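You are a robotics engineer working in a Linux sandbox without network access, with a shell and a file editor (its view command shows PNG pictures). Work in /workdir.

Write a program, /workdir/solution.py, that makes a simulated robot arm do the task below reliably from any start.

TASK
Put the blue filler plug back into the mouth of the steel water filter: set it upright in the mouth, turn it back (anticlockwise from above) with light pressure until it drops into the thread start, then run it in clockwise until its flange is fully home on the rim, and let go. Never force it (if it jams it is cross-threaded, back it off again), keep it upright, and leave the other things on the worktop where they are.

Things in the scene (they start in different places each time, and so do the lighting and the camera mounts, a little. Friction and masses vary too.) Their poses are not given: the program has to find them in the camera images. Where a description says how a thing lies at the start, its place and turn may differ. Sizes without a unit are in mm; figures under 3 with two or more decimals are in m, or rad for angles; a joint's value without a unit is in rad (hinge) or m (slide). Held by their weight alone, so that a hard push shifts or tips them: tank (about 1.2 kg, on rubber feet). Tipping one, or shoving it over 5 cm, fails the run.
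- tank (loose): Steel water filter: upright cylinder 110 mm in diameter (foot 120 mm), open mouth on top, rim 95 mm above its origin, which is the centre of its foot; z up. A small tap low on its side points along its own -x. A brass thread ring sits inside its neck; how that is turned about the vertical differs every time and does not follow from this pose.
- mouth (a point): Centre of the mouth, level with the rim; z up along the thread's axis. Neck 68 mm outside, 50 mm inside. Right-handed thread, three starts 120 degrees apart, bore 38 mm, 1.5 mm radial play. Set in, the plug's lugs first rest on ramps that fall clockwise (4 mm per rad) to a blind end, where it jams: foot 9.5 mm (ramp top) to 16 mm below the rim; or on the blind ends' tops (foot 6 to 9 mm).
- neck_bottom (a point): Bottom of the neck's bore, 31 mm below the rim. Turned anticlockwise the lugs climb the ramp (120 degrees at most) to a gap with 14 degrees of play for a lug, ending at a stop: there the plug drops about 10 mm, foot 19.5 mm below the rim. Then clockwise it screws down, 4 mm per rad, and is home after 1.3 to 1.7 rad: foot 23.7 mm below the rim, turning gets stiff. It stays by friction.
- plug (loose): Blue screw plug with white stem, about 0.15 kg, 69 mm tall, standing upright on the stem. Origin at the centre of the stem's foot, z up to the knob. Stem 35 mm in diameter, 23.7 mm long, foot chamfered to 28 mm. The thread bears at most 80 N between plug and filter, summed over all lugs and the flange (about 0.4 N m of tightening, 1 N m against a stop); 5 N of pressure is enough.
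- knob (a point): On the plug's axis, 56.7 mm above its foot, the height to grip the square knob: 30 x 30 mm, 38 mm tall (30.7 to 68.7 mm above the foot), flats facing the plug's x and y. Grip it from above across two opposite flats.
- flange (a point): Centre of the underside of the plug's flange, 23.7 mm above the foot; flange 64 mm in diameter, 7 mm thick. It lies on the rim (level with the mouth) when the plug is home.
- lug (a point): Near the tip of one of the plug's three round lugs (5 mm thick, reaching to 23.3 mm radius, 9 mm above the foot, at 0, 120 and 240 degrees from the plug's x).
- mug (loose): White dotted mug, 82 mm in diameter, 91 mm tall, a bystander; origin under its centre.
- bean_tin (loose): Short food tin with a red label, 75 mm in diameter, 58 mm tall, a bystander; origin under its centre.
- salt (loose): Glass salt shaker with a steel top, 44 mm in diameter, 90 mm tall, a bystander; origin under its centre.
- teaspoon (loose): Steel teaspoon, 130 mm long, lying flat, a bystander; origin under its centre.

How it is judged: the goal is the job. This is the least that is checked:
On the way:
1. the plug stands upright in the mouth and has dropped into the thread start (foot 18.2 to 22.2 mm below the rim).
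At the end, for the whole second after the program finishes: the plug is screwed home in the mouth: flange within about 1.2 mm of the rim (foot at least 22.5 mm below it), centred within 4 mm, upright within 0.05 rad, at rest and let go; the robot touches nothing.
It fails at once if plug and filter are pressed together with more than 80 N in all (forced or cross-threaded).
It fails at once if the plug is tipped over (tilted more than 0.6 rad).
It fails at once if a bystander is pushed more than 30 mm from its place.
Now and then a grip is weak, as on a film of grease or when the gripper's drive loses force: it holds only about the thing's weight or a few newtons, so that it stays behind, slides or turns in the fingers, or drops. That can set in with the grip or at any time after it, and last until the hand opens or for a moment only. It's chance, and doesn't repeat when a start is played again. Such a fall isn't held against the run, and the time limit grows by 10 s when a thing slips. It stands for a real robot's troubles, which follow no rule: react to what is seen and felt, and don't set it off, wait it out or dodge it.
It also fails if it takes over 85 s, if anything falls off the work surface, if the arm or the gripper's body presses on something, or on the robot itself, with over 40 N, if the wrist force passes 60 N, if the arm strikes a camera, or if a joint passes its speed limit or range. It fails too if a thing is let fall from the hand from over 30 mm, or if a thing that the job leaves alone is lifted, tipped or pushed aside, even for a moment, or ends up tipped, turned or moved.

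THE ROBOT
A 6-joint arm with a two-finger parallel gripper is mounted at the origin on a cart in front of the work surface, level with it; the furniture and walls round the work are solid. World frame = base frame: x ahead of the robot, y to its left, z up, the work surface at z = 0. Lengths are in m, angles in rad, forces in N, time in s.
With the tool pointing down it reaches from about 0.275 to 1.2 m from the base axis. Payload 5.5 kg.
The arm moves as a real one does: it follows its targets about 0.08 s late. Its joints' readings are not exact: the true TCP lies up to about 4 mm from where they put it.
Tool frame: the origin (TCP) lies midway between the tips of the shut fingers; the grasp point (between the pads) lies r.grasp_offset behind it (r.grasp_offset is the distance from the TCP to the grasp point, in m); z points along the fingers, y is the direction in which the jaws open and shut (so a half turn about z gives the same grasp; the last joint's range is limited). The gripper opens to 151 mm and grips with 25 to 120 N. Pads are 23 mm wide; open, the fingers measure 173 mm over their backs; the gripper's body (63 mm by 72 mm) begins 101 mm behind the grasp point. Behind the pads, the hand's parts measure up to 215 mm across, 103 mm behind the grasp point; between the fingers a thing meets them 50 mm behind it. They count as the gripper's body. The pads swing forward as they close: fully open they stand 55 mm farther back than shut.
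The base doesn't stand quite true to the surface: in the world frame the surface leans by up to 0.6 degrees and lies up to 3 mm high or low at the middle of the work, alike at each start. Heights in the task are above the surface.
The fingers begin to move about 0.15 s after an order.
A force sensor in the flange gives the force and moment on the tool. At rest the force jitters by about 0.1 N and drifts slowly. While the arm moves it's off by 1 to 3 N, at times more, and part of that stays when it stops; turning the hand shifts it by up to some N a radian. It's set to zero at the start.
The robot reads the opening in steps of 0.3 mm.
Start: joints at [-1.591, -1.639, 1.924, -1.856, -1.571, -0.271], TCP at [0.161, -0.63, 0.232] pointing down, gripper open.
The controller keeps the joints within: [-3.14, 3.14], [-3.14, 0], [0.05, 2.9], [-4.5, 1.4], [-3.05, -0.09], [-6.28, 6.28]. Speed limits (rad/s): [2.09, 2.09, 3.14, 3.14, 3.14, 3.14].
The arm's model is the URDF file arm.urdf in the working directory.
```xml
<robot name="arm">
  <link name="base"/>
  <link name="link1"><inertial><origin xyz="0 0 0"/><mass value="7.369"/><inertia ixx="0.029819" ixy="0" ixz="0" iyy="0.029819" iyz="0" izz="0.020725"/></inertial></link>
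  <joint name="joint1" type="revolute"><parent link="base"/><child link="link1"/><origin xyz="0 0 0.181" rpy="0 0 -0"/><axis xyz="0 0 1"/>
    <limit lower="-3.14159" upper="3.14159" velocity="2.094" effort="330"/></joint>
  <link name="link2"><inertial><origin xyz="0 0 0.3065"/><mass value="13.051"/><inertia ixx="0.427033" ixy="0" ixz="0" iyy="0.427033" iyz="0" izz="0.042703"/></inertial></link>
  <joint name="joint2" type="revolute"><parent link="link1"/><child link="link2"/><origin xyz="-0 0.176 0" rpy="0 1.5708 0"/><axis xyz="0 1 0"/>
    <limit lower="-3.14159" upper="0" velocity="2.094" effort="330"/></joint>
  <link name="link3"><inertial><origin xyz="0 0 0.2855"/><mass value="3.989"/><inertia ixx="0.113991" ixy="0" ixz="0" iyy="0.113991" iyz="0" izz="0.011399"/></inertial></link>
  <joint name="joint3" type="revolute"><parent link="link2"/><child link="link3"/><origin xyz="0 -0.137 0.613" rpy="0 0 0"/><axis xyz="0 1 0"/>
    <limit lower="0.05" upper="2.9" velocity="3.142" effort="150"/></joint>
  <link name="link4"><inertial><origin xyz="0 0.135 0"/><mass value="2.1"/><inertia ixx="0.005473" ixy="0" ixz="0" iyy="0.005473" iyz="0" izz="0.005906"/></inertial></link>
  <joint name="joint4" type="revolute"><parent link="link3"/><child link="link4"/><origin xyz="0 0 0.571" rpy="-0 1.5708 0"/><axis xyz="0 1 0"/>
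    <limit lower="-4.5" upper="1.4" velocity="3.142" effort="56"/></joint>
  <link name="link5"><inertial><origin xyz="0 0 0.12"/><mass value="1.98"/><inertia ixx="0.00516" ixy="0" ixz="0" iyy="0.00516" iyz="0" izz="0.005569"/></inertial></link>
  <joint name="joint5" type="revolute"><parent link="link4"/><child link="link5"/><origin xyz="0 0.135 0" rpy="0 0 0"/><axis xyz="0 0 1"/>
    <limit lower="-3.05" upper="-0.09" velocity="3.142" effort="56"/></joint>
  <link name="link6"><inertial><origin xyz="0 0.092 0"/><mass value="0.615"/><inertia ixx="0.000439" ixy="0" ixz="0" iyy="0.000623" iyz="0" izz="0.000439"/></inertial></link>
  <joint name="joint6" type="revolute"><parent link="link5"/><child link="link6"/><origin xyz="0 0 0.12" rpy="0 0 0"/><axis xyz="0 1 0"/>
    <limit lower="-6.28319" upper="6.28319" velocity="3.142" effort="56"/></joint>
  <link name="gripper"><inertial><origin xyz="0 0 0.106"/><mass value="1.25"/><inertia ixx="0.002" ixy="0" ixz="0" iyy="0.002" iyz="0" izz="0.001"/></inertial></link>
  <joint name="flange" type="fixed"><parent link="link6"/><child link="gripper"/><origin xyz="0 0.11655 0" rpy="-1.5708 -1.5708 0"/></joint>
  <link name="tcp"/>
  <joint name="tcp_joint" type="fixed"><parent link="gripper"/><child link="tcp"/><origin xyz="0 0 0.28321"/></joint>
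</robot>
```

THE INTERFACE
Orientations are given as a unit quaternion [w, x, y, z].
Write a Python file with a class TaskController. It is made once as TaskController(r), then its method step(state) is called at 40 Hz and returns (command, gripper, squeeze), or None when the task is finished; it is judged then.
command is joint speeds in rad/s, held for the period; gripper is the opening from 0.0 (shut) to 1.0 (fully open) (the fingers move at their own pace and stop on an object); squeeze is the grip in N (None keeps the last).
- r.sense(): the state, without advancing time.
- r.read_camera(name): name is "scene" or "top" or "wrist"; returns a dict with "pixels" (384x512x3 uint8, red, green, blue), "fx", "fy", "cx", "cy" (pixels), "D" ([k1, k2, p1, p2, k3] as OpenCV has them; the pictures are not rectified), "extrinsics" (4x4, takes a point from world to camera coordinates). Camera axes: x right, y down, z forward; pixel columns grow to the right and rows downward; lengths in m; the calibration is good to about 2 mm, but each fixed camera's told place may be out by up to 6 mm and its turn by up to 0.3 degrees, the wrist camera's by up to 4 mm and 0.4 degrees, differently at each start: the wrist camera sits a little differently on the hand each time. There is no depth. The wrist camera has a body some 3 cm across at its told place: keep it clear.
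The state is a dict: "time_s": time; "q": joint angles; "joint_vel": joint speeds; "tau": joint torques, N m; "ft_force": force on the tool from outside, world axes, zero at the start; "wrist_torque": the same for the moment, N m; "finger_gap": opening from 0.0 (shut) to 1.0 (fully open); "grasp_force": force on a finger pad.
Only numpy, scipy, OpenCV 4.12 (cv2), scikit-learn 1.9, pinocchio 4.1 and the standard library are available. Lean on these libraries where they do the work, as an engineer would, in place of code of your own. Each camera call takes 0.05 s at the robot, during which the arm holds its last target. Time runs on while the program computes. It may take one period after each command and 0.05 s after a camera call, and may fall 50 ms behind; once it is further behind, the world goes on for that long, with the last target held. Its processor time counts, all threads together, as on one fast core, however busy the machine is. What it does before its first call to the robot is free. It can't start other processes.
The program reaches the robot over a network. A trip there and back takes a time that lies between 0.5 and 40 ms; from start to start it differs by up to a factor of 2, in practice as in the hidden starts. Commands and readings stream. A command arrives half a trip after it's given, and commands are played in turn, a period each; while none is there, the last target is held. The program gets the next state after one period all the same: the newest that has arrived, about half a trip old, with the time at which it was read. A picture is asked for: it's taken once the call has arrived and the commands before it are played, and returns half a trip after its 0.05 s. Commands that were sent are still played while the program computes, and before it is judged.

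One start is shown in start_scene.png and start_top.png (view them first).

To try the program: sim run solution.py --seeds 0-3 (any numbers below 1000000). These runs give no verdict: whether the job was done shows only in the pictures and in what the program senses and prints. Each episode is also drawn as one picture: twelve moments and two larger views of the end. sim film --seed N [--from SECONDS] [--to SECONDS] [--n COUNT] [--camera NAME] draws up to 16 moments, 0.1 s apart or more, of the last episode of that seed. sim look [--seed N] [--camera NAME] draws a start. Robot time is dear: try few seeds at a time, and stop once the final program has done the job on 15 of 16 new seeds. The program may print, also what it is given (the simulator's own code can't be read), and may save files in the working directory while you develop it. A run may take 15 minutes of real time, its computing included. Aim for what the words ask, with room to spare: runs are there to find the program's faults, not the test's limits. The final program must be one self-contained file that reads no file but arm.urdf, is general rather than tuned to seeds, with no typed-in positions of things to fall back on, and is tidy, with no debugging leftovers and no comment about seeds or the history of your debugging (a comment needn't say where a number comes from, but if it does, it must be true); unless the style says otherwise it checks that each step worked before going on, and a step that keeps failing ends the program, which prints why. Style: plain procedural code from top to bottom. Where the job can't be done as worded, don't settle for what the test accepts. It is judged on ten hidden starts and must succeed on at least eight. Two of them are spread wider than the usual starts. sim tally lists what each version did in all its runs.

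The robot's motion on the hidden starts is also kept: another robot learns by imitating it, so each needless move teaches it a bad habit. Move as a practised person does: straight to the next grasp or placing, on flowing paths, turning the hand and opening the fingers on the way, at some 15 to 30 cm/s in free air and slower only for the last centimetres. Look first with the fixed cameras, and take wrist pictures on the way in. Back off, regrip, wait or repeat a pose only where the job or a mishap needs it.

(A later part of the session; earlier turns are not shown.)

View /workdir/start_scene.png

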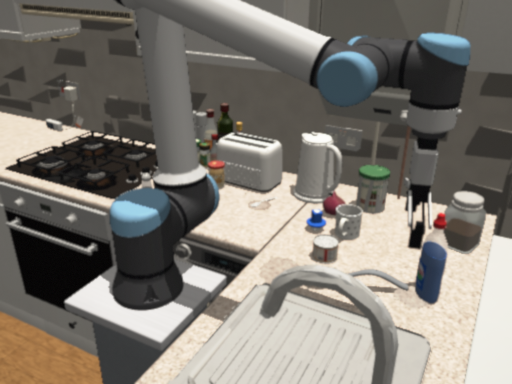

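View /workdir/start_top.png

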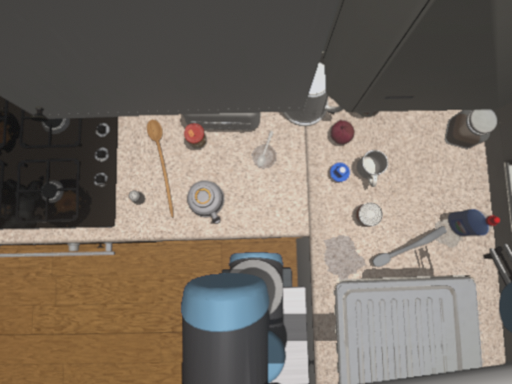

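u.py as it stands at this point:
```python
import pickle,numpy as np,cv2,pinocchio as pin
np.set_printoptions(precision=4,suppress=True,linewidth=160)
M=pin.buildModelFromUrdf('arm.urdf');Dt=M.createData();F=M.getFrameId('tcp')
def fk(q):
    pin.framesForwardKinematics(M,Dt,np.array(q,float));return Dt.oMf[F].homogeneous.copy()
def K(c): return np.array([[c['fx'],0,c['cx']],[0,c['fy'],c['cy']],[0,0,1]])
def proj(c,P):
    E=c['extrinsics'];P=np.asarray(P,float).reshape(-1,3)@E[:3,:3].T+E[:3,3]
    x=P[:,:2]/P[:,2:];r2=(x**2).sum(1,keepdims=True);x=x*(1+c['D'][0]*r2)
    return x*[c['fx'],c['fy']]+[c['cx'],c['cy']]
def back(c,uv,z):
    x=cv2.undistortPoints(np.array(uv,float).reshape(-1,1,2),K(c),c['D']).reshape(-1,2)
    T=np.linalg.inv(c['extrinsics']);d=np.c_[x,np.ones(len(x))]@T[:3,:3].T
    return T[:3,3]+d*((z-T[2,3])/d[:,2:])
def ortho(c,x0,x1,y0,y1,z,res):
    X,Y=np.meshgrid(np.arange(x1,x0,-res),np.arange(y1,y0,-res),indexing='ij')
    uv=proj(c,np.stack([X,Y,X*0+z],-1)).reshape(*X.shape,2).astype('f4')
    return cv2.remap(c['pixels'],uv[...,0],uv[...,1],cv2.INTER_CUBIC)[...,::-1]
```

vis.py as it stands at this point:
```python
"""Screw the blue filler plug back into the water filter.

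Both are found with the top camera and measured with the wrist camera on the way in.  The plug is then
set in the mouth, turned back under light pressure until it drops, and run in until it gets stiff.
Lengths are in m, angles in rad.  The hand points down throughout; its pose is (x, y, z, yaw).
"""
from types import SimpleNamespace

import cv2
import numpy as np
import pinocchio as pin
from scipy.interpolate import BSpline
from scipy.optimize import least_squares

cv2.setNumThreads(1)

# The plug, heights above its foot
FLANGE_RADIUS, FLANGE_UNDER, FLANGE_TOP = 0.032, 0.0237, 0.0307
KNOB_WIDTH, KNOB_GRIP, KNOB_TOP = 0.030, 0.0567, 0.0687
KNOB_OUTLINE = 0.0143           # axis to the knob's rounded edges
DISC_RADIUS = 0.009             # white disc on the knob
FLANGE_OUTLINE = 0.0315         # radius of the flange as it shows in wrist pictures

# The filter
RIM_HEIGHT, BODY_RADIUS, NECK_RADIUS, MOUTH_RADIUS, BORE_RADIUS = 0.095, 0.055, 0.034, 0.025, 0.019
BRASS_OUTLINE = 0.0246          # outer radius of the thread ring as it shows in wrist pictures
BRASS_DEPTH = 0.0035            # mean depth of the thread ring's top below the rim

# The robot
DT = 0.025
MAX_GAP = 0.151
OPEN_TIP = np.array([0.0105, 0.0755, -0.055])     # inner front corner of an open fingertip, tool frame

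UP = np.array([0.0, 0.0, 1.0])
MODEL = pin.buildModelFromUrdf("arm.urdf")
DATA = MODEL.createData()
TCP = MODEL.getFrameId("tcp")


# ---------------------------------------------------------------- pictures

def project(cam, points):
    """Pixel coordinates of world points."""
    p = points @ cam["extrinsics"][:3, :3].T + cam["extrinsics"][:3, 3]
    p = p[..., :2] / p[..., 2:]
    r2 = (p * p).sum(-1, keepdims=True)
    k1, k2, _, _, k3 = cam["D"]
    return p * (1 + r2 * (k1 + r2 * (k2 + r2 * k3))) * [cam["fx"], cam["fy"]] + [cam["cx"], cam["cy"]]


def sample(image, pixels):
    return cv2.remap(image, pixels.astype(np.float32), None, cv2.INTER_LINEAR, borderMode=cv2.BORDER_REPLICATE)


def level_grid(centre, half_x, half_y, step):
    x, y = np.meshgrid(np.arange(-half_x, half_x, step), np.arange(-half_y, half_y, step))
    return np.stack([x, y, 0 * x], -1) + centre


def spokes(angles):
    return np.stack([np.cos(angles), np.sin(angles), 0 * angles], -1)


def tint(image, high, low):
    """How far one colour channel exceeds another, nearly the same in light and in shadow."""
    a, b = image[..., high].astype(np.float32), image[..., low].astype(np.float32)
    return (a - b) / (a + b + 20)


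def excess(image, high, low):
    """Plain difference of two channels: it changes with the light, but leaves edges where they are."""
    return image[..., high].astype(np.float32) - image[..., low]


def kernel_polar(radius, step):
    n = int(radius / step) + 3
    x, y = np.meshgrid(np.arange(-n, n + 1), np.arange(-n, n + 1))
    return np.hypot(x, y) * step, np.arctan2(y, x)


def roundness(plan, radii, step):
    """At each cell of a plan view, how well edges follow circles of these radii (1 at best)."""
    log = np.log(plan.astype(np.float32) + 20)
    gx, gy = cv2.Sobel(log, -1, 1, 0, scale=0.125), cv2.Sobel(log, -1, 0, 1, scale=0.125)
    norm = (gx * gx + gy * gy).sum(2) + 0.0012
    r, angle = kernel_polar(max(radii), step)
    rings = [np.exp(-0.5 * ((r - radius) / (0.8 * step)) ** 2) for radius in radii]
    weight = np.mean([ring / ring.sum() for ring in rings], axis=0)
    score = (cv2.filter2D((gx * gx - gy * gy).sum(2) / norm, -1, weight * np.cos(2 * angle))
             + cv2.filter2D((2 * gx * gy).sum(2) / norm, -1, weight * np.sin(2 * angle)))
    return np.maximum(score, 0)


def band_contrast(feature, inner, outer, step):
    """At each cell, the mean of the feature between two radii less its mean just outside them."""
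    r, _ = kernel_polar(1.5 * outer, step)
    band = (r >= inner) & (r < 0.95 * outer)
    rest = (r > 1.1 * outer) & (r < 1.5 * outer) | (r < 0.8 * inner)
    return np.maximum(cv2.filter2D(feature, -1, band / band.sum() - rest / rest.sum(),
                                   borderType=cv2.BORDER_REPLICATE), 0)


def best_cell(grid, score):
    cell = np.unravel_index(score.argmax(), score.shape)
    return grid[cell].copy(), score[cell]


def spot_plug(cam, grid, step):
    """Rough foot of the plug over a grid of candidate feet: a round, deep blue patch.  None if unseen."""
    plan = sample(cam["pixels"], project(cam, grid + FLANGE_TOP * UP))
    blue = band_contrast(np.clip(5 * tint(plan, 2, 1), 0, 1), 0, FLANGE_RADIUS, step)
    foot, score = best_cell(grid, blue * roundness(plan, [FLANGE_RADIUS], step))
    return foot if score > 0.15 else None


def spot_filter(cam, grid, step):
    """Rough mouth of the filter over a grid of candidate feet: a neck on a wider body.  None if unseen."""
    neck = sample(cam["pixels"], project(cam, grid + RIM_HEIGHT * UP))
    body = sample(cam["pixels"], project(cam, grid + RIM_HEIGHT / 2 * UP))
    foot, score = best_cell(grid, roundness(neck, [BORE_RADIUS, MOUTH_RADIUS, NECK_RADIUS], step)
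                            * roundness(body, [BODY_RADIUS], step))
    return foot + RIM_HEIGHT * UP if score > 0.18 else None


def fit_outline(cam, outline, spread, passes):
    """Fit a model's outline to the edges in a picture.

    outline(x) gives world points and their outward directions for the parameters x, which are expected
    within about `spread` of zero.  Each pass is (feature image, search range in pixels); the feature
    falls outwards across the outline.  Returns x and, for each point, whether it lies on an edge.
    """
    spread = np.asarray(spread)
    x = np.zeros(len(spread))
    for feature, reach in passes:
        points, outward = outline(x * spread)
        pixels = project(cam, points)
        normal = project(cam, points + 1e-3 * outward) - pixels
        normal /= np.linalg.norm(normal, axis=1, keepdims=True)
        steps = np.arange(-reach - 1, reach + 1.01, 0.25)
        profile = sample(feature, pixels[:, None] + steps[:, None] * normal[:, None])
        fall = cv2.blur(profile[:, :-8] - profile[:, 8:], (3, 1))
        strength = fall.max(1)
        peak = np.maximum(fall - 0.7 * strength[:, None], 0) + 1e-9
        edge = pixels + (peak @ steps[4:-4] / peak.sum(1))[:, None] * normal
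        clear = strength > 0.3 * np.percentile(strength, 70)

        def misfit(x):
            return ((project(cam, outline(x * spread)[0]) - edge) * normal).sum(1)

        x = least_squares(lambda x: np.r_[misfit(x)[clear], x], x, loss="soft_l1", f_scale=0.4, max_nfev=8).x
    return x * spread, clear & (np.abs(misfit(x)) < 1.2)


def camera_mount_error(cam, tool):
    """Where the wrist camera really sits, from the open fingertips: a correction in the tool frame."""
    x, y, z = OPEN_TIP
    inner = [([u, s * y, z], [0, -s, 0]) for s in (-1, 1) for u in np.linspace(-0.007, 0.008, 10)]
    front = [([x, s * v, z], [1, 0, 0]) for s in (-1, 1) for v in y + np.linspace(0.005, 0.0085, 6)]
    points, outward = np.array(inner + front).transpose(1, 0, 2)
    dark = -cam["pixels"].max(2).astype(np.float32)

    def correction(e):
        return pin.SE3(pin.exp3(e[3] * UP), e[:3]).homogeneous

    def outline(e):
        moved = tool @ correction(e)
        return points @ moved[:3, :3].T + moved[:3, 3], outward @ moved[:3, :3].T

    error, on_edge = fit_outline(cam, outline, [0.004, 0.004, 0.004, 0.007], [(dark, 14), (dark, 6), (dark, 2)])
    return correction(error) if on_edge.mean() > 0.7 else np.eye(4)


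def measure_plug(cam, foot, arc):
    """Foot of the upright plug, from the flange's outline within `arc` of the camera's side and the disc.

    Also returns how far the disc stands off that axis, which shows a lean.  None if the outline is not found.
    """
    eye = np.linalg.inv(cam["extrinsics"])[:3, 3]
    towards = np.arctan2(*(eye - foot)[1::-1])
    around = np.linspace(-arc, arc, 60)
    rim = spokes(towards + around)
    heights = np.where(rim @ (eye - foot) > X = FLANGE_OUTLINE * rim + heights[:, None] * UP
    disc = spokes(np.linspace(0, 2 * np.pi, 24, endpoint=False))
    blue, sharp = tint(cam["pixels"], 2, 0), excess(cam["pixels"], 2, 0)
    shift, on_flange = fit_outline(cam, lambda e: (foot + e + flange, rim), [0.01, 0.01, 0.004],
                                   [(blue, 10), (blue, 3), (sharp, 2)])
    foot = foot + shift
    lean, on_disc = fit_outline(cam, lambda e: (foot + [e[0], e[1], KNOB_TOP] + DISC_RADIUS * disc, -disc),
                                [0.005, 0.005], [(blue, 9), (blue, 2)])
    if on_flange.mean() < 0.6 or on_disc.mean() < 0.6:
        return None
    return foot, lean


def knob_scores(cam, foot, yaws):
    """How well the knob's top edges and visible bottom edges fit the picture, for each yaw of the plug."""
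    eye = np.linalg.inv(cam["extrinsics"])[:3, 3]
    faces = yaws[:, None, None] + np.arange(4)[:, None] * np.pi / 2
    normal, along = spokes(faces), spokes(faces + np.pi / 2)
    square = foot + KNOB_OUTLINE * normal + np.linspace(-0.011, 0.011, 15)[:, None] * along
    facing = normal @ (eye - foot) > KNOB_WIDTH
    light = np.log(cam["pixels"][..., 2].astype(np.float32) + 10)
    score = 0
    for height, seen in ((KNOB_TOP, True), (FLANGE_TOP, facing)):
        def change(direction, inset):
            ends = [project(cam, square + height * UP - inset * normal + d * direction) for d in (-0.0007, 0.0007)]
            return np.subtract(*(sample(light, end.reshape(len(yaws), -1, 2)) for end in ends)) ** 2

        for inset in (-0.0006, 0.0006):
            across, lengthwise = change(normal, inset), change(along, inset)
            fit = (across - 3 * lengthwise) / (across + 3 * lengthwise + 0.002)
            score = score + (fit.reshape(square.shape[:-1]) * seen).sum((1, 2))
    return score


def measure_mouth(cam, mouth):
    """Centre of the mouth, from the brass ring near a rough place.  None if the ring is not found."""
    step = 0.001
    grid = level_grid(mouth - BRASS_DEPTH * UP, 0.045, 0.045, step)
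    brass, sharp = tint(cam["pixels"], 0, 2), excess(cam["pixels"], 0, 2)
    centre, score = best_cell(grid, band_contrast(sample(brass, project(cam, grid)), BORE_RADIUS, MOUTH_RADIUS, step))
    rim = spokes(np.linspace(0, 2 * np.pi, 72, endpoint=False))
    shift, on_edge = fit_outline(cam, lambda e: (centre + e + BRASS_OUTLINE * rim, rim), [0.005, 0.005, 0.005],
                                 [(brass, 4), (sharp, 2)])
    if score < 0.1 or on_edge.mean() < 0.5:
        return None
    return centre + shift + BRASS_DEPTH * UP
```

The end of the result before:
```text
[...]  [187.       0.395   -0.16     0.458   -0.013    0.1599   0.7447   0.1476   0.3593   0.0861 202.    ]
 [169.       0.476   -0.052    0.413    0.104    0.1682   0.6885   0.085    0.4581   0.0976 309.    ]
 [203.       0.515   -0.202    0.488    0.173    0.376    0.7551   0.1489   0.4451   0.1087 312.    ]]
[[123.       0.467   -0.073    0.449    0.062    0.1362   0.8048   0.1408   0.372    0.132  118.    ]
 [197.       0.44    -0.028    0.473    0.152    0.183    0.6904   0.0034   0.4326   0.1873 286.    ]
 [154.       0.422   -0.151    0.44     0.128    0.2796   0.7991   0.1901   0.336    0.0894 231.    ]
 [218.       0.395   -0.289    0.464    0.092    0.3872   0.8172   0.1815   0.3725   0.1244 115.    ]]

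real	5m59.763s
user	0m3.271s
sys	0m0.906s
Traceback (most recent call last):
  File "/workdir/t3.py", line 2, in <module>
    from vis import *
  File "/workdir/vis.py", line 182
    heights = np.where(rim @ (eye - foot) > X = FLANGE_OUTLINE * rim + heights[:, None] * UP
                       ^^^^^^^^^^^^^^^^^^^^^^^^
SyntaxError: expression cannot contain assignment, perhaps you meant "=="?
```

```bash
cd /workdir; python3 - <<'E'
s=open('vis.py').read()
s=s.replace("> X = FLANGE_OUTLINE","> FLANGE_RADIUS, FLANGE_UNDER + 0.002, FLANGE_TOP)\n    flange = FLANGE_OUTLINE")
open('vis.py','w').write(s)
E
python3 t3.py | grep -v mouth; python3 -c "
from u import *
d=pickle.load(open('d/e_467_131.pkl','rb'));c=d['pics'][5];o=np.linalg.inv(c['extrinsics'])[:3,3]
for uv,y in(((975/3,335/3),-.241),((1295/3,370/3),-.585)):
  v=back(c,[uv],0)[0]-o;print(o+v*(y-o[1])/v[1])
"
cat > mot.py <<'E'


# ---------------------------------------------------------------- motion
# Generators below yield one robot command per period.  A pose is (x, y, z, yaw, lean) of the grasp point.

class Failure(Exception):
    """A step failed for good."""


def tool_pose(q):
    pin.framesForwardKinematics(MODEL, DATA, q)
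    return DATA.oMf[TCP].homogeneous


def hand_rotation(yaw, lean):
    """Pointing down, camera side towards `yaw`, the wrist leaning away from that side about the jaws' axis."""
    return pin.rpy.rpyToMatrix(np.pi, -lean, yaw)


def grasp_point(arm):
    """Where the grasp point is now, by the joint readings."""
    tool = tool_pose(arm.state["q"])
    return tool[:3, 3] - arm.robot.grasp_offset * tool[:3, 2]


def finger_gap(arm):
    return arm.state["finger_gap"] * MAX_GAP


def command(arm, pose):
    """Take the joint targets to a pose within one period."""
    rotation = hand_rotation(*pose[3:])
    tip = pose[:3] + arm.robot.grasp_offset * rotation[:, 2]
    q = arm.q.copy()
    for _ in range(2):
        tool = tool_pose(q)
        error = np.r_[tip - tool[:3, 3], pin.log3(rotation @ tool[:3, :3].T)]
        q += np.linalg.solve(pin.computeFrameJacobian(MODEL, DATA, q, TCP, pin.LOCAL_WORLD_ALIGNED), error)
    speed = (q - arm.q) / DT
    speed /= max(1.0, np.abs(speed / (0.85 * MODEL.velocityLimit)).max())
    arm.q = arm.q + speed * DT
    arm.velocity, arm.pose = (pose - arm.pose) / DT, pose
    yield speed, arm.gap / MAX_GAP, SQUEEZE


def hold(arm, seconds):
    for _ in range(round(seconds / DT)):
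        yield from command(arm, arm.pose)


def glide(arm, via, goal, end_speed=0.0, top_speed=0.28, stop_if=lambda: False):
    """Flow on from the present motion along a curve drawn towards the `via` points.  False if stopped early."""
    start, speed = arm.pose, np.linalg.norm(arm.velocity[:3])
    lead = [start[:3] + 0.15 * arm.velocity[:3]] if speed > 0.01 else []
    corners = np.array([start[:3], *lead, *via, goal[:3]])
    degree = min(3, len(corners) - 1)
    knots = np.r_[np.zeros(degree), np.linspace(0, 1, len(corners) - degree + 1), np.ones(degree)]
    path = BSpline(knots, corners, degree)(np.linspace(0, 1, 120))
    chords = np.diff(path, axis=0)
    lengths = np.linalg.norm(chords, axis=1) + 1e-9
    distance = np.r_[0, np.cumsum(lengths)]
    bend = np.linalg.norm(np.diff(chords / lengths[:, None], axis=0), axis=1) / lengths[1:]
    limit = np.r_[speed, np.minimum(top_speed, np.sqrt(ACCELERATION / (bend + 1e-9))), end_speed]
    speeds = np.sqrt((limit ** 2 + 2 * ACCELERATION * np.abs(distance[:, None] - distance)).min(1))
    times = np.r_[0, np.cumsum(2 * lengths / (speeds[1:] + speeds[:-1]))]
    turn = goal[3:] - start[3:]
    periods = int(np.ceil(max(times[-1], np.max(np.abs(turn) / [1.1, 0.25])) / DT))
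    for share in np.arange(1, periods + 1) / periods:
        if stop_if():
            yield from brake(arm)
            return False
        place = [np.interp(share * times[-1], times, axis) for axis in path.T]
        yield from command(arm, np.r_[place, start[3:] + turn * share ** 2 * (3 - 2 * share)])
    return True


def brake(arm):
    velocity = arm.velocity
    periods = int(np.linalg.norm(velocity[:3]) / (2 * ACCELERATION * DT)) + 1
    for share in np.linspace(1, 0, periods + 1)[1:]:
        yield from command(arm, arm.pose + share * velocity * DT)


def wrist_picture(arm):
    """A wrist picture with the mount's error taken out, and the tool's pose as it was taken."""
    cam = arm.robot.read_camera("wrist")
    tool = np.linalg.inv(cam["extrinsics"]) @ arm.told_mount
    return dict(cam, extrinsics=arm.true_mount @ np.linalg.inv(tool), tool=tool)


def zero_load(arm):
    arm.zero = np.mean(arm.loads, axis=0)


def load(arm):
    """Sideways force, upward force and twist on the held plug.

    The sideways force is taken from the moment at the flange, which drifts far less as the hand turns.
    """
    wrench = np.mean(list(arm.loads)[-2:], axis=0) - arm.zero
    return np.array([-wrench[4], wrench[3]]) / SENSOR_TO_FOOT, wrench[2], wrench[5]


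def feel(arm, rise, spin):
    """One period of rising and turning at these speeds, giving way sideways."""
    side = load(arm)[0]
    size = np.linalg.norm(side) + 1e-9
    give = side / size * min(SIDE_GAIN * max(size - 0.7, 0), 0.012)
    yield from command(arm, arm.pose + DT * np.r_[give, rise, spin, 0])
E
cat > task0.py <<'E'

SQUEEZE=50;ACCELERATION=.6;SENSOR_TO_FOOT=.31;SIDE_GAIN=.001
from collections import deque
def job(arm):
    r=arm.robot
    top=r.read_camera('top');G=level_grid(np.array([.465,0,0]),.205,.55,.003)
    cam=r.read_camera('wrist');tool=tool_pose(arm.q);arm.told_mount=cam['extrinsics']@tool;arm.true_mount=arm.told_mount@camera_mount_error(cam,tool)
    foot=spot_plug(top,G,.003);mouth=spot_filter(top,G,.003)
    arm.gap=.052
    look=foot+[-.025,-.02,.165];look[0]=min(look[0],.48)
    yield from glide(arm,[look+[-.04,-.06,.05]],np.r_[look,.55,0],.08)
    cam=wrist_picture(arm);foot=spot_plug(cam,level_grid(foot,.06,.06,.0015),.0015);foot,lean=measure_plug(cam,foot,2.3)
    Y=np.radians(np.arange(0,90,1.5));yaw=Y[knob_scores(cam,foot,Y).argmax()];yaw=.55+(yaw-.55+np.pi/4)%(np.pi/2)-np.pi/4;print(foot,lean,yaw)
    yield from glide(arm,[foot+.125*UP],np.r_[foot+.1*UP,yaw,0],.06)
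    cam=wrist_picture(arm);foot,lean=measure_plug(cam,foot,2.);print(foot,lean)
    yield from glide(arm,[foot+.075*UP],np.r_[foot+KNOB_GRIP*UP,yaw,0],0,.1)
    arm.gap=0;yield from hold(arm,.8)
    b=np.arctan2(*(mouth-foot)[1::-1]);y2=np.clip(yaw,b-.45,b+.45)
    look=mouth-.075*spokes(np.array(b))+(KNOB_GRIP+.025)*UP
    yield from glide(arm,[np.r_[foot[:2],.12],np.r_[foot[:2],look[2]]],np.r_[look,y2,0],.07)
    cam=wrist_picture(arm);T=cam['tool'];g=T[:3,3]-.018*T[:3,2]
    f,lean=measure_plug(cam,g-KNOB_GRIP*UP,1.1);mouth=measure_mouth(cam,mouth);off=f-g;print('inhand',T[:3,:3].T@off,T[:2,:2].T@lean,mouth)
    yield from glide(arm,[np.r_[(mouth-off)[:2],look[2]]],np.r_[mouth-off+.004*UP,y2,0],0.0,.15)
    yield from hold(arm,.3);zero_load(arm)
    arm.depth=lambda:mouth[2]-grasp_point(arm)[2]-off[2]
    def press(): return np.clip(.0003*(load(arm)[1]-5),-.01,.01)
    while load(arm)[1]<2: yield from feel(arm,-.003,0)
    for _ in range(40): yield from feel(arm,press(),0)
    y0=arm.pose[3]
    while load(arm)[2]>-.2 and arm.pose[3]<y0+2.6 and not(arm.depth()>.0185 and load(arm)[1]>3):
        F=load(arm)[1];w=.05+.35*np.clip((F-1)/3,0,1)
        yield from feel(arm,(.004*w+press()) if F>1.5 else -.003,w)
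    for _ in range(20): yield from feel(arm,press(),0)
    y0=arm.pose[3]
    while load(arm)[2]<.25 and arm.pose[3]>y0-2:
        w=-.3 if arm.pose[3]>y0-1 else -.15
        yield from feel(arm,press()+(.004*w if arm.pose[3]>y0-1 else 0),w)
    yield from hold(arm,.4);wrist_picture(arm)
    arm.gap=.052;yield from hold(arm,.6);wrist_picture(arm)
    yield from glide(arm,[],arm.pose+[0,0,.06,0,0])

class TaskController:
    def __init__(self, r):
        state = r.sense()
        tool = tool_pose(state["q"])
        pose = np.r_[tool[:3, 3] - r.grasp_offset * tool[:3, 2], np.arctan2(tool[1, 0], tool[0, 0]), 0.0]
        self.arm = SimpleNamespace(robot=r, state=state, q=state["q"].copy(), pose=pose, velocity=np.zeros(5),
                                   gap=MAX_GAP, loads=deque(maxlen=6), zero=np.zeros(6))
        self.script = job(self.arm)

    def step(self, state):
        self.arm.state = state
        self.arm.loads.append(np.r_[state["ft_force"], state["wrist_torque"]])
        return next(self.script, None)
E
cat > logw.py <<'E'


import pickle as _pk, traceback as _tb
np.set_printoptions(precision=4,suppress=True)
_TC=TaskController
class _R:
    def __init__(s,r): s.r=r;s.pics=[];s.grasp_offset=r.grasp_offset;s.sense=r.sense;s.t=0
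    def read_camera(s,n):
        c=s.r.read_camera(n);s.pics.append(dict(c,name=n,t=s.t));return c
class TaskController(_TC):
    def __init__(s,r):
        s.R=_R(r);s.log=[];super().__init__(s.R)
    def step(s,st):
        s.R.t=st['time_s']
        try: out=super().step(st)
        except Exception: _tb.print_exc();out=None
        a=s.arm;g=s.script;names=[]
        while g is not None and getattr(g,'gi_frame',None) is not None: names.append(g.gi_code.co_name);g=g.gi_yieldfrom
        s.log.append(dict(st,pose=a.pose.copy(),gp=grasp_point(a),load=np.hstack(load(a)),phase='/'.join(names[1:-1]),depth=_depth(a)))
        if out is None:
            n='d/r_%d.pkl'%(int(s.R.pics[0]['pixels'][::7,::7].sum())%100000);print(n)
            _pk.dump(dict(log=s.log,pics=s.R.pics,mount=a.true_mount,told=a.told_mount),open(n,'wb'))
        return out
def _depth(a):
    try: return a.depth() if hasattr(a,'depth') else depth(a)
    except Exception: return np.nan
E
cat vis.py mot.py task0.py logw.py > dev.py; sim run dev.py --seeds 0-1; python3 -c "import matplotlib"
```

```text
d/c_434_41.pkl
 plug [ 528.3426 -213.2186   -1.9335] [0.585  0.0611] 6.0 121.0 45.0 [0.97 1.  ]
 plug [ 528.8636 -213.5182   -2.0454] [ 0.3191 -0.0945] 4.5 123.0 53.0 [0.78 1.  ]
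 plug [ 529.9034 -214.7569   -3.1467] [0.7765 0.2523] 9.0 84.0 26.0 [0.83 0.71]
d/c_449_65.pkl
 plug [ 493.1811 -133.3148   -0.4476] [0.2284 0.0974] 30.0 112.0 35.0 [0.98 1.  ]
 plug [ 493.074  -133.0957   -1.8421] [ 0.1795 -0.0638] 31.5 119.0 29.0 [0.83 0.96]
 plug [ 493.334  -133.7098   -1.6754] [ 0.6081 -0.3002] 30.0 116.0 38.0 [0.9 1. ]
d/c_455_98.pkl
 plug [ 450.5826 -181.2547   -0.0218] [0.3854 0.1145] 82.5 92.0 29.0 [1. 1.]
 plug [ 450.5764 -181.3645   -1.2267] [ 0.1283 -0.1921] 79.5 82.0 25.0 [0.98 1.  ]
 plug [ 450.8762 -182.1627   -1.0745] [ 0.5041 -0.3239] 82.5 68.0 8.0 [0.97 1.  ]
d/c_461_167.pkl
 plug [ 366.4428 -241.4007   -1.1376] [0.2357 0.2668] 33.0 98.0 19.0 [0.97 1.  ]
 plug [ 366.2346 -241.2783   -1.594 ] [ 0.1335 -0.2107] 34.5 111.0 22.0 [0.93 0.71]
 plug [ 366.4032 -241.8672   -1.5851] [ 0.5848 -0.6181] 34.5 98.0 40.0 [0.93 0.96]
d/e_410_113.pkl
 plug [512.6729 -63.973   -1.4027] [0.4722 0.3593] 34.5 95.0 39.0 [0.97 1.  ]
 plug [512.8919 -63.771    0.2216] [ 0.2566 -0.1349] 34.5 105.0 22.0 [0.92 1.  ]
 plug [512.7915 -63.8869  -0.6363] [ 0.1786 -0.0375] 34.5 113.0 33.0 [0.87 1.  ]
d/e_416_131.pkl
none [np.float64(0.95), np.float64(0.58)]
 plug [ 368.5 -237.5    0. ] [0. 0.] 76.5 92.0 20.0 [0.95 0.58]
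 plug [ 366.5558 -240.4557   -0.4302] [ 0.5489 -0.2804] 76.5 99.0 34.0 [0.93 1.  ]
 plug [ 366.4824 -241.213    -1.1563] [ 0.6815 -0.2486] 79.5 93.0 30.0 [0.78 1.  ]
d/e_467_131.pkl
d/e_476_110.pkl
 plug [ 472.5905 -106.5399   -2.8094] [ 0.7016 -0.1016] 42.0 108.0 42.0 [0.97 1.  ]
 plug [ 472.6765 -107.5985   -1.7609] [0.3718 0.0403] 39.0 131.0 55.0 [0.9 1. ]
 plug [ 473.2215 -107.845    -0.9397] [0.4051 0.0183] 42.0 139.0 46.0 [0.8  0.96]
[ 0.6934 -0.241   0.3411]
[ 0.6591 -0.585   0.3533]
seed 0: ran (31.21 s)
  peaks (forces smoothed over 0.04 s; joint_speed as a share of its limit): {'wrist_N': 8.63, 'joint_speed': 0.54}
  printed:
    [ 0.4435 -0.2738 -0.0011] [ 0.0006 -0.0003] -0.1047197551196597
    [ 0.4445 -0.2735 -0.001 ] [ 0.0005 -0.0003]
    inhand [ 0.0009 -0.      0.0544] [ 0.0013 -0.    ] [0.4575 0.0115 0.093 ]
    d/r_49260.pkl
seed 1: ran (28.33 s)
  peaks (forces smoothed over 0.04 s; joint_speed as a share of its limit): {'wrist_N': 8.2, 'joint_speed': 0.48}
  printed:
    [ 0.4711 -0.0904 -0.0003] [ 0.0005 -0.0002] 1.2042771838760873
    [ 0.4722 -0.0906 -0.0001] [ 0.0007 -0.0002]
    inhand [ 0.0007 -0.0002  0.0545] [0.0009 0.0003] [0.4367 0.0534 0.0928]
    d/r_58819.pkl
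seed 0 drawn, picture: /workdir/pics/film_16_0.png
seed 1 drawn, picture: /workdir/pics/film_16_1.png
2 run
Traceback (most recent call last):
  File "<string>", line 1, in <module>
    import matplotlib
ModuleNotFoundError: No module named 'matplotlib'
```

```bash
cd /workdir; cat > pl.py <<'E'
import sys;from u import *
def plot(f,t0=None,t1=None,W=1500):
    L=pickle.load(open(f,'rb'))['log']
    if t0 is None: t0=next((l['time_s'] for l in L if l['depth']>-.008 and l['gp'][2]>.11 and l['finger_gap']<.25),0)
    L=[l for l in L if t0<=l['time_s']<=(t1 or 999)];t=np.array([l['time_s'] for l in L]);g=lambda k:np.array([l[k] for l in L])
    yaw=np.unwrap([np.arctan2(*fk(l['q'])[1::-1,0]) for l in L]);ld=g('load');gp=g('gp')
    rows=[('depth',[g('depth')*1e3]),('yaw',[yaw]),('Fz',[ld[:,2]]),('Tz',[ld[:,3]]),('side',[ld[:,0],ld[:,1]]),('xy',list(((gp-gp[len(gp)//2])[:,:2]*1e3).T.clip(-6,6))),('gap,gf/2',[g('finger_gap').clip(0,.25)*151,g('grasp_force')/2])]
    H=int(sys.argv[0] and 130);im=np.full((H*len(rows),W,3),255,'u1');X=60+(t-t[0])/(t[-1]-t[0])*(W-70)
    for s in range(int(t[0])+1,int(t[-1])+1):
        x=int(np.interp(s,t,X));cv2.line(im,(x,0),(x,len(im)),(225,)*3);cv2.putText(im,str(s),(x,10),0,.4,(0,0,0))
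    for i,(n,ys) in enumerate(rows):
        lo,hi=np.nanmin(ys),np.nanmax(ys)+1e-6
        for v in np.linspace(lo,hi,5):
            y=int(H*i+H-10-(v-lo)/(hi-lo)*(H-25));cv2.line(im,(55,y),(W,y),(225,)*3);cv2.putText(im,'%.2f'%v,(0,y+3),0,.4,(0,0,0))
        for y,c in zip(ys,[(200,0,0),(0,0,200)]): cv2.polylines(im,[np.c_[X,H*i+H-10-(np.nan_to_num(y)-lo)/(hi-lo)*(H-25)].astype('i4')],False,c,1,cv2.LINE_AA)
        cv2.putText(im,n,(70,H*i+28),0,.5,(0,120,0))
    ph=g('phase')
    for i in range(1,len(ph)):
        a=ph[i].split('/')[0]
        if a!=ph[i-1].split('/')[0]: cv2.putText(im,'|'+a,(int(X[i]),H+12+12*(i%3)),0,.4,(150,0,150))
    return im
if __name__=='__main__':
    ims=[plot('d/r_%s.pkl'%a.split(':')[0],*map(float,a.split(':')[1:]),W=1500 if len(sys.argv)<4 else 900) for a in sys.argv[1:]]
    if len(ims)>2: ims+=[ims[0]*0];ims=[np.hstack(ims[i:i+2]) for i in range(0,len(ims)-1,2)]
    cv2.imwrite('m.png',np.vstack(ims))
E
python3 pl.py 49260 58819
```

View /workdir/m.png

View /workdir/pics/film_16_0.png

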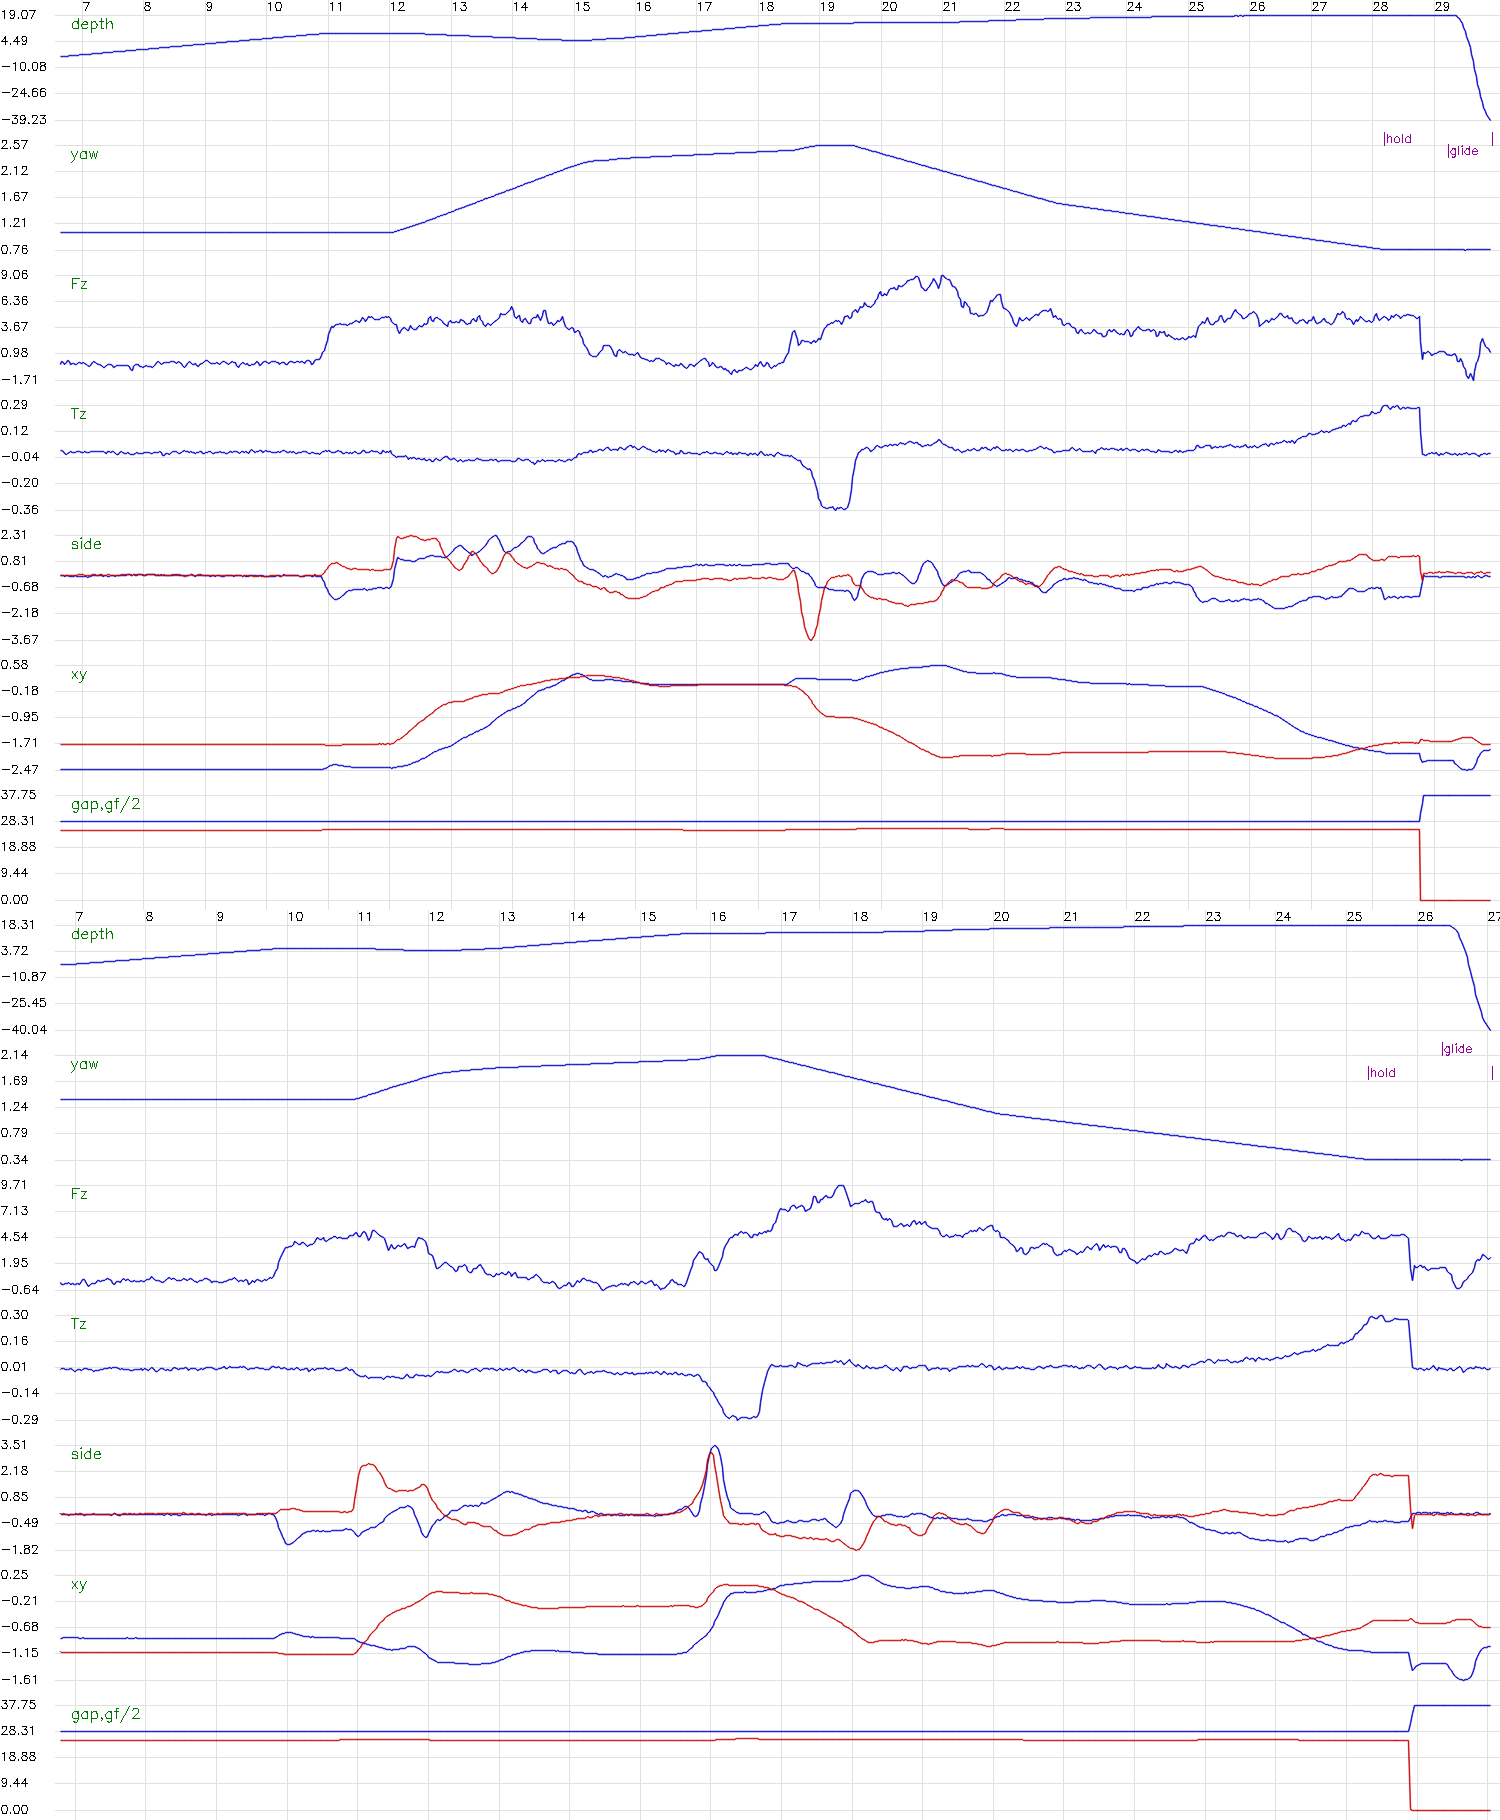

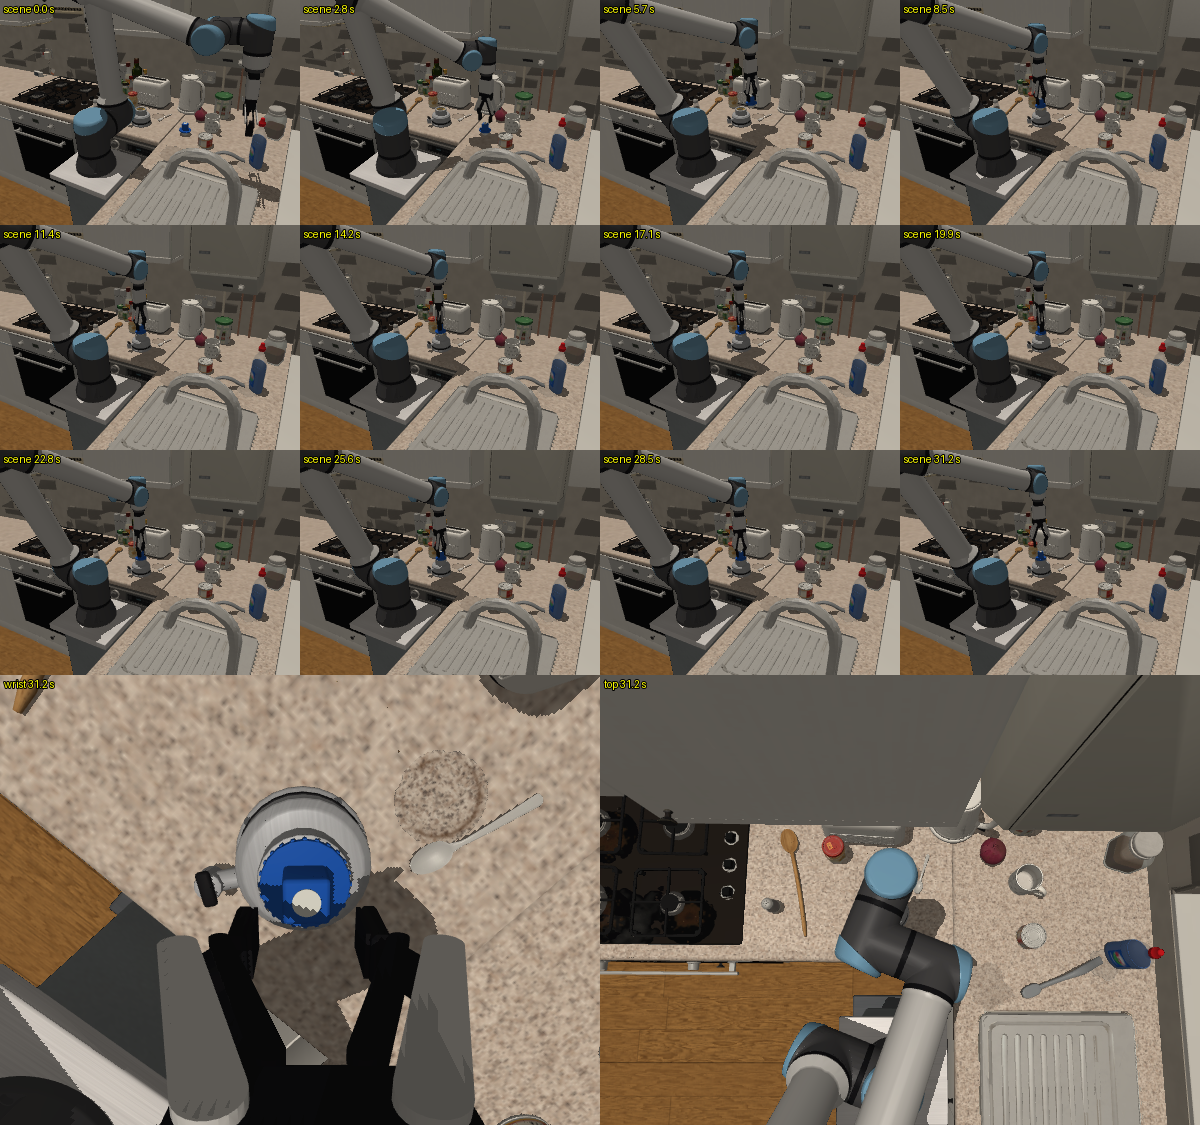

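```bash
cd /workdir; cat > t6.py <<'E'
from u import *
from vis import *
o=[]
for n in(49260,58819):
  d=pickle.load(open(f'd/r_{n}.pkl','rb'));L=d['log']
  i=next(i for i,l in enumerate(L) if l['depth']>-.003 and l['load'][2]>1 and l['time_s']>8)
  for l in L[i-4:i+16:2]: print(l['time_s'],(l['pose'][2]-L[i]['pose'][2])*1e3,(l['gp'][2]-L[i]['pose'][2])*1e3,l['load'])
  for l in L:
    if 3.5<l['time_s']<4.6 and int(l['time_s']*40)%2: print(round(l['time_s'],2),l['gp'][2].round(4),round(l['finger_gap']*151,1),round(l['grasp_force'],1),l['ft_force'])
  for c in d['pics'][-3:]:
    T=np.linalg.inv(c['extrinsics'])@d['told'];c=dict(c,extrinsics=d['mount']@np.linalg.inv(T));g=T[:3,3]-.018*T[:3,2]
    for arc in(1.1,1.3,1.5):
      r=measure_plug(c,g-.0567*UP,arc);print(arc,r and (T[:3,:3].T@(r[0]-g)*1e3,T[:2,:2].T@r[1]*1e3))
    o.append(c['pixels'][...,::-1])
cv2.imwrite('m.png',np.vstack([np.hstack(o[:3]),np.hstack(o[3:])]))
E
python3 t6.py
```

View /workdir/m.png

```text
10.8083 0.29999999999996696 0.4696418111313494 [-0.0468  0.0274  0.3557 -0.0142]
10.8583 0.14999999999998348 0.3201234923691232 [-0.0352  0.0222  0.3526 -0.019 ]
10.9083 0.0 0.18366136260483668 [-0.2196  0.0793  1.1545 -0.0016]
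10.9583 -0.14999999999998348 0.08081728762593388 [-0.6238  0.2609  1.7226  0.0026]
11.0083 -0.18566468076908205 -0.010179967898649167 [-0.9827  0.5231  2.918   0.0036]
11.0583 -0.20680506206613436 -0.06961977960592836 [-1.2188  0.676   3.7401 -0.0088]
11.1083 -0.22509447108640113 -0.09000045777279864 [-1.3903  0.7075  3.8466 -0.0088]
11.1583 -0.24041911746011668 -0.09476290807411414 [-1.3223  0.6972  4.0239  0.0055]
11.2083 -0.25529597949591754 -0.09898487307394288 [-1.2212  0.5861  3.9508 -0.0038]
11.2583 -0.27039725868860387 -0.09721071490931266 [-1.081   0.4906  4.0284 -0.0119]
3.52 0.0557 37.7 0.0 [-5.0555 -1.9722 -0.1969]
3.58 0.0557 29.7 6.7 [-6.9202 -1.9889  4.9059]
3.62 0.0561 28.2 50.9 [-4.6001 -2.1576  2.618 ]
3.67 0.0561 28.2 51.0 [-4.7322 -1.8678  3.8498]
3.73 0.0561 28.2 51.0 [-5.1807 -2.3097  3.9757]
3.77 0.0561 28.2 51.0 [-4.8608 -2.144   3.9542]
3.83 0.0561 28.2 51.0 [-5.2497 -2.2709  3.9642]
3.88 0.0561 28.2 51.0 [-4.6832 -2.4299  3.8411]
3.92 0.0561 28.2 51.0 [-4.9057 -2.2172  3.8657]
3.98 0.0561 28.2 51.0 [-4.5546 -2.3331  4.1329]
4.03 0.0561 28.2 51.0 [-4.8117 -2.2747  3.9586]
4.08 0.0561 28.2 51.0 [-4.8994 -2.1611  4.0254]
4.12 0.0561 28.2 50.4 [-4.3686 -3.1271 -0.3316]
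4.17 0.0565 28.2 50.3 [-5.2148 -2.0897 -2.2071]
4.22 0.0578 28.2 50.2 [-4.5458 -2.797  -2.6311]
4.28 0.0606 28.2 50.2 [-4.697  -2.2807 -2.5511]
4.33 0.0649 28.2 50.2 [-6.1157 -2.2095 -3.3869]
4.38 0.0707 28.2 50.2 [-6.0381 -1.4094 -2.9509]
4.42 0.0781 28.2 50.2 [-6.104  -2.7603 -3.2797]
4.47 0.0868 28.2 50.2 [-4.815  -1.9441 -4.2081]
4.53 0.0969 28.2 50.2 [-4.8674 -2.4219 -2.9995]
4.58 0.1074 28.2 50.2 [-5.4799 -3.671  -2.2524]
1.1 (array([ 0.9267, -0.0283, 54.3636]), array([ 1.332 , -0.0102]))
1.3 (array([ 1.4216,  0.1331, 52.7764]), array([ 1.5363, -0.1978]))
1.5 (array([ 0.5919, -0.0525, 55.6733]), array([1.0951, 0.0373]))
1.1 (array([ 0.7213, -0.2593, 54.2257]), array([1.4939, 0.2695]))
1.3 (array([ 1.1901, -0.0827, 52.8933]), array([1.614 , 0.0693]))
1.5 (array([ 0.3305, -0.2273, 55.7555]), array([1.2133, 0.2622]))
1.1 (array([ 1.0004,  0.0727, 52.3511]), array([1.824 , 0.3985]))
1.3 (array([ 0.9129,  0.1213, 52.9616]), array([1.638 , 0.3627]))
1.5 (array([ 0.3682,  0.1427, 55.1077]), array([1.2324, 0.3832]))
9.7333 0.29999999999996696 0.4441234799239524 [ 0.0293  0.0345  0.4601 -0.0019]
9.7833 0.14999999999998348 0.2960154886532673 [-0.0012  0.032   0.4817  0.0115]
9.8333 0.0 0.1624576946030465 [-0.1618  0.0334  1.1405  0.0073]
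9.8833 -0.09723794147070697 0.05227333304447246 [-0.6551  0.151   2.0349  0.0139]
9.9333 -0.13122423867187316 -0.03877342282049279 [-1.119   0.2549  2.931   0.0018]
9.9833 -0.1540454245032019 -0.08351617347557294 [-1.4778  0.2421  3.5839  0.0009]
10.0333 -0.17539973105074047 -0.10221461160053735 [-1.5436  0.2417  3.6142 -0.005 ]
10.0833 -0.19384216530299314 -0.10814087003538364 [-1.4211  0.2649  3.8586 -0.0009]
10.1333 -0.20729906371941276 -0.11361874098381186 [-1.2674  0.2539  4.0728  0.0103]
10.1833 -0.2243835254011617 -0.11379306444225801 [-1.134   0.2114  3.8663 -0.008 ]
3.53 0.0915 52.1 0.0 [-3.1683  6.0548  0.2267]
3.58 0.0868 52.1 0.0 [-2.3195  5.7135 -0.8092]
3.63 0.0819 52.1 0.0 [-1.3762  5.6493 -0.7438]
3.68 0.0771 52.1 0.0 [-2.0911  5.8695 -0.8407]
3.73 0.0722 52.1 0.0 [-1.6261  6.1339 -0.143 ]
3.78 0.0674 52.1 0.0 [-1.4775  6.5113  0.2067]
3.83 0.063 52.1 0.0 [-2.0105  5.9567 -0.9987]
3.88 0.0596 52.1 0.0 [-1.7651  5.6104 -0.6084]
3.93 0.0576 52.1 0.0 [-2.4076  6.029  -0.7728]
3.98 0.0567 52.1 0.0 [-2.0082  6.1804  0.0623]
4.03 0.0565 52.1 0.0 [-1.9787  5.5523  0.2749]
4.08 0.0565 49.3 0.0 [-1.9891  5.8239  0.4447]
4.13 0.0565 41.7 0.0 [-1.8989  5.8642 -0.0813]
4.18 0.0565 33.7 0.0 [-1.8176  5.7989  0.1644]
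4.23 0.0569 28.2 49.3 [1.3333 5.3716 7.2429]
4.28 0.0569 28.2 49.5 [-2.1855  6.5733  5.5593]
4.33 0.0569 28.2 49.5 [-2.0161  6.6585  5.7082]
4.38 0.0569 28.2 49.5 [-1.891   6.5307  5.6652]
4.43 0.0569 28.2 49.5 [-2.064   6.4907  5.8648]
4.48 0.0569 28.2 49.5 [-2.1987  6.516   5.8559]
4.53 0.0569 28.2 49.5 [-2.2341  6.6391  5.6026]
4.58 0.0569 28.2 49.5 [-2.1083  6.6233  5.9728]
1.1 (array([ 0.7197, -0.248 , 54.5141]), array([0.9278, 0.2729]))
1.3 (array([ 1.4124, -0.1868, 51.6067]), array([1.5231, 0.1993]))
1.5 (array([ 0.3105, -0.163 , 56.4988]), array([0.4602, 0.1867]))
1.1 (array([ 0.654 ,  0.0851, 52.7207]), array([1.7976, 0.074 ]))
1.3 (array([ 1.2429,  0.0349, 49.9912]), array([2.4493, 0.1272]))
1.5 (array([-0.1638, -0.0346, 56.2397]), array([1.0525, 0.1765]))
1.1 (array([ 0.6198,  0.0196, 52.8651]), array([1.8179, 0.1519]))
1.3 (array([ 1.188 ,  0.1126, 50.745 ]), array([2.1995, 0.065 ]))
1.5 None
```

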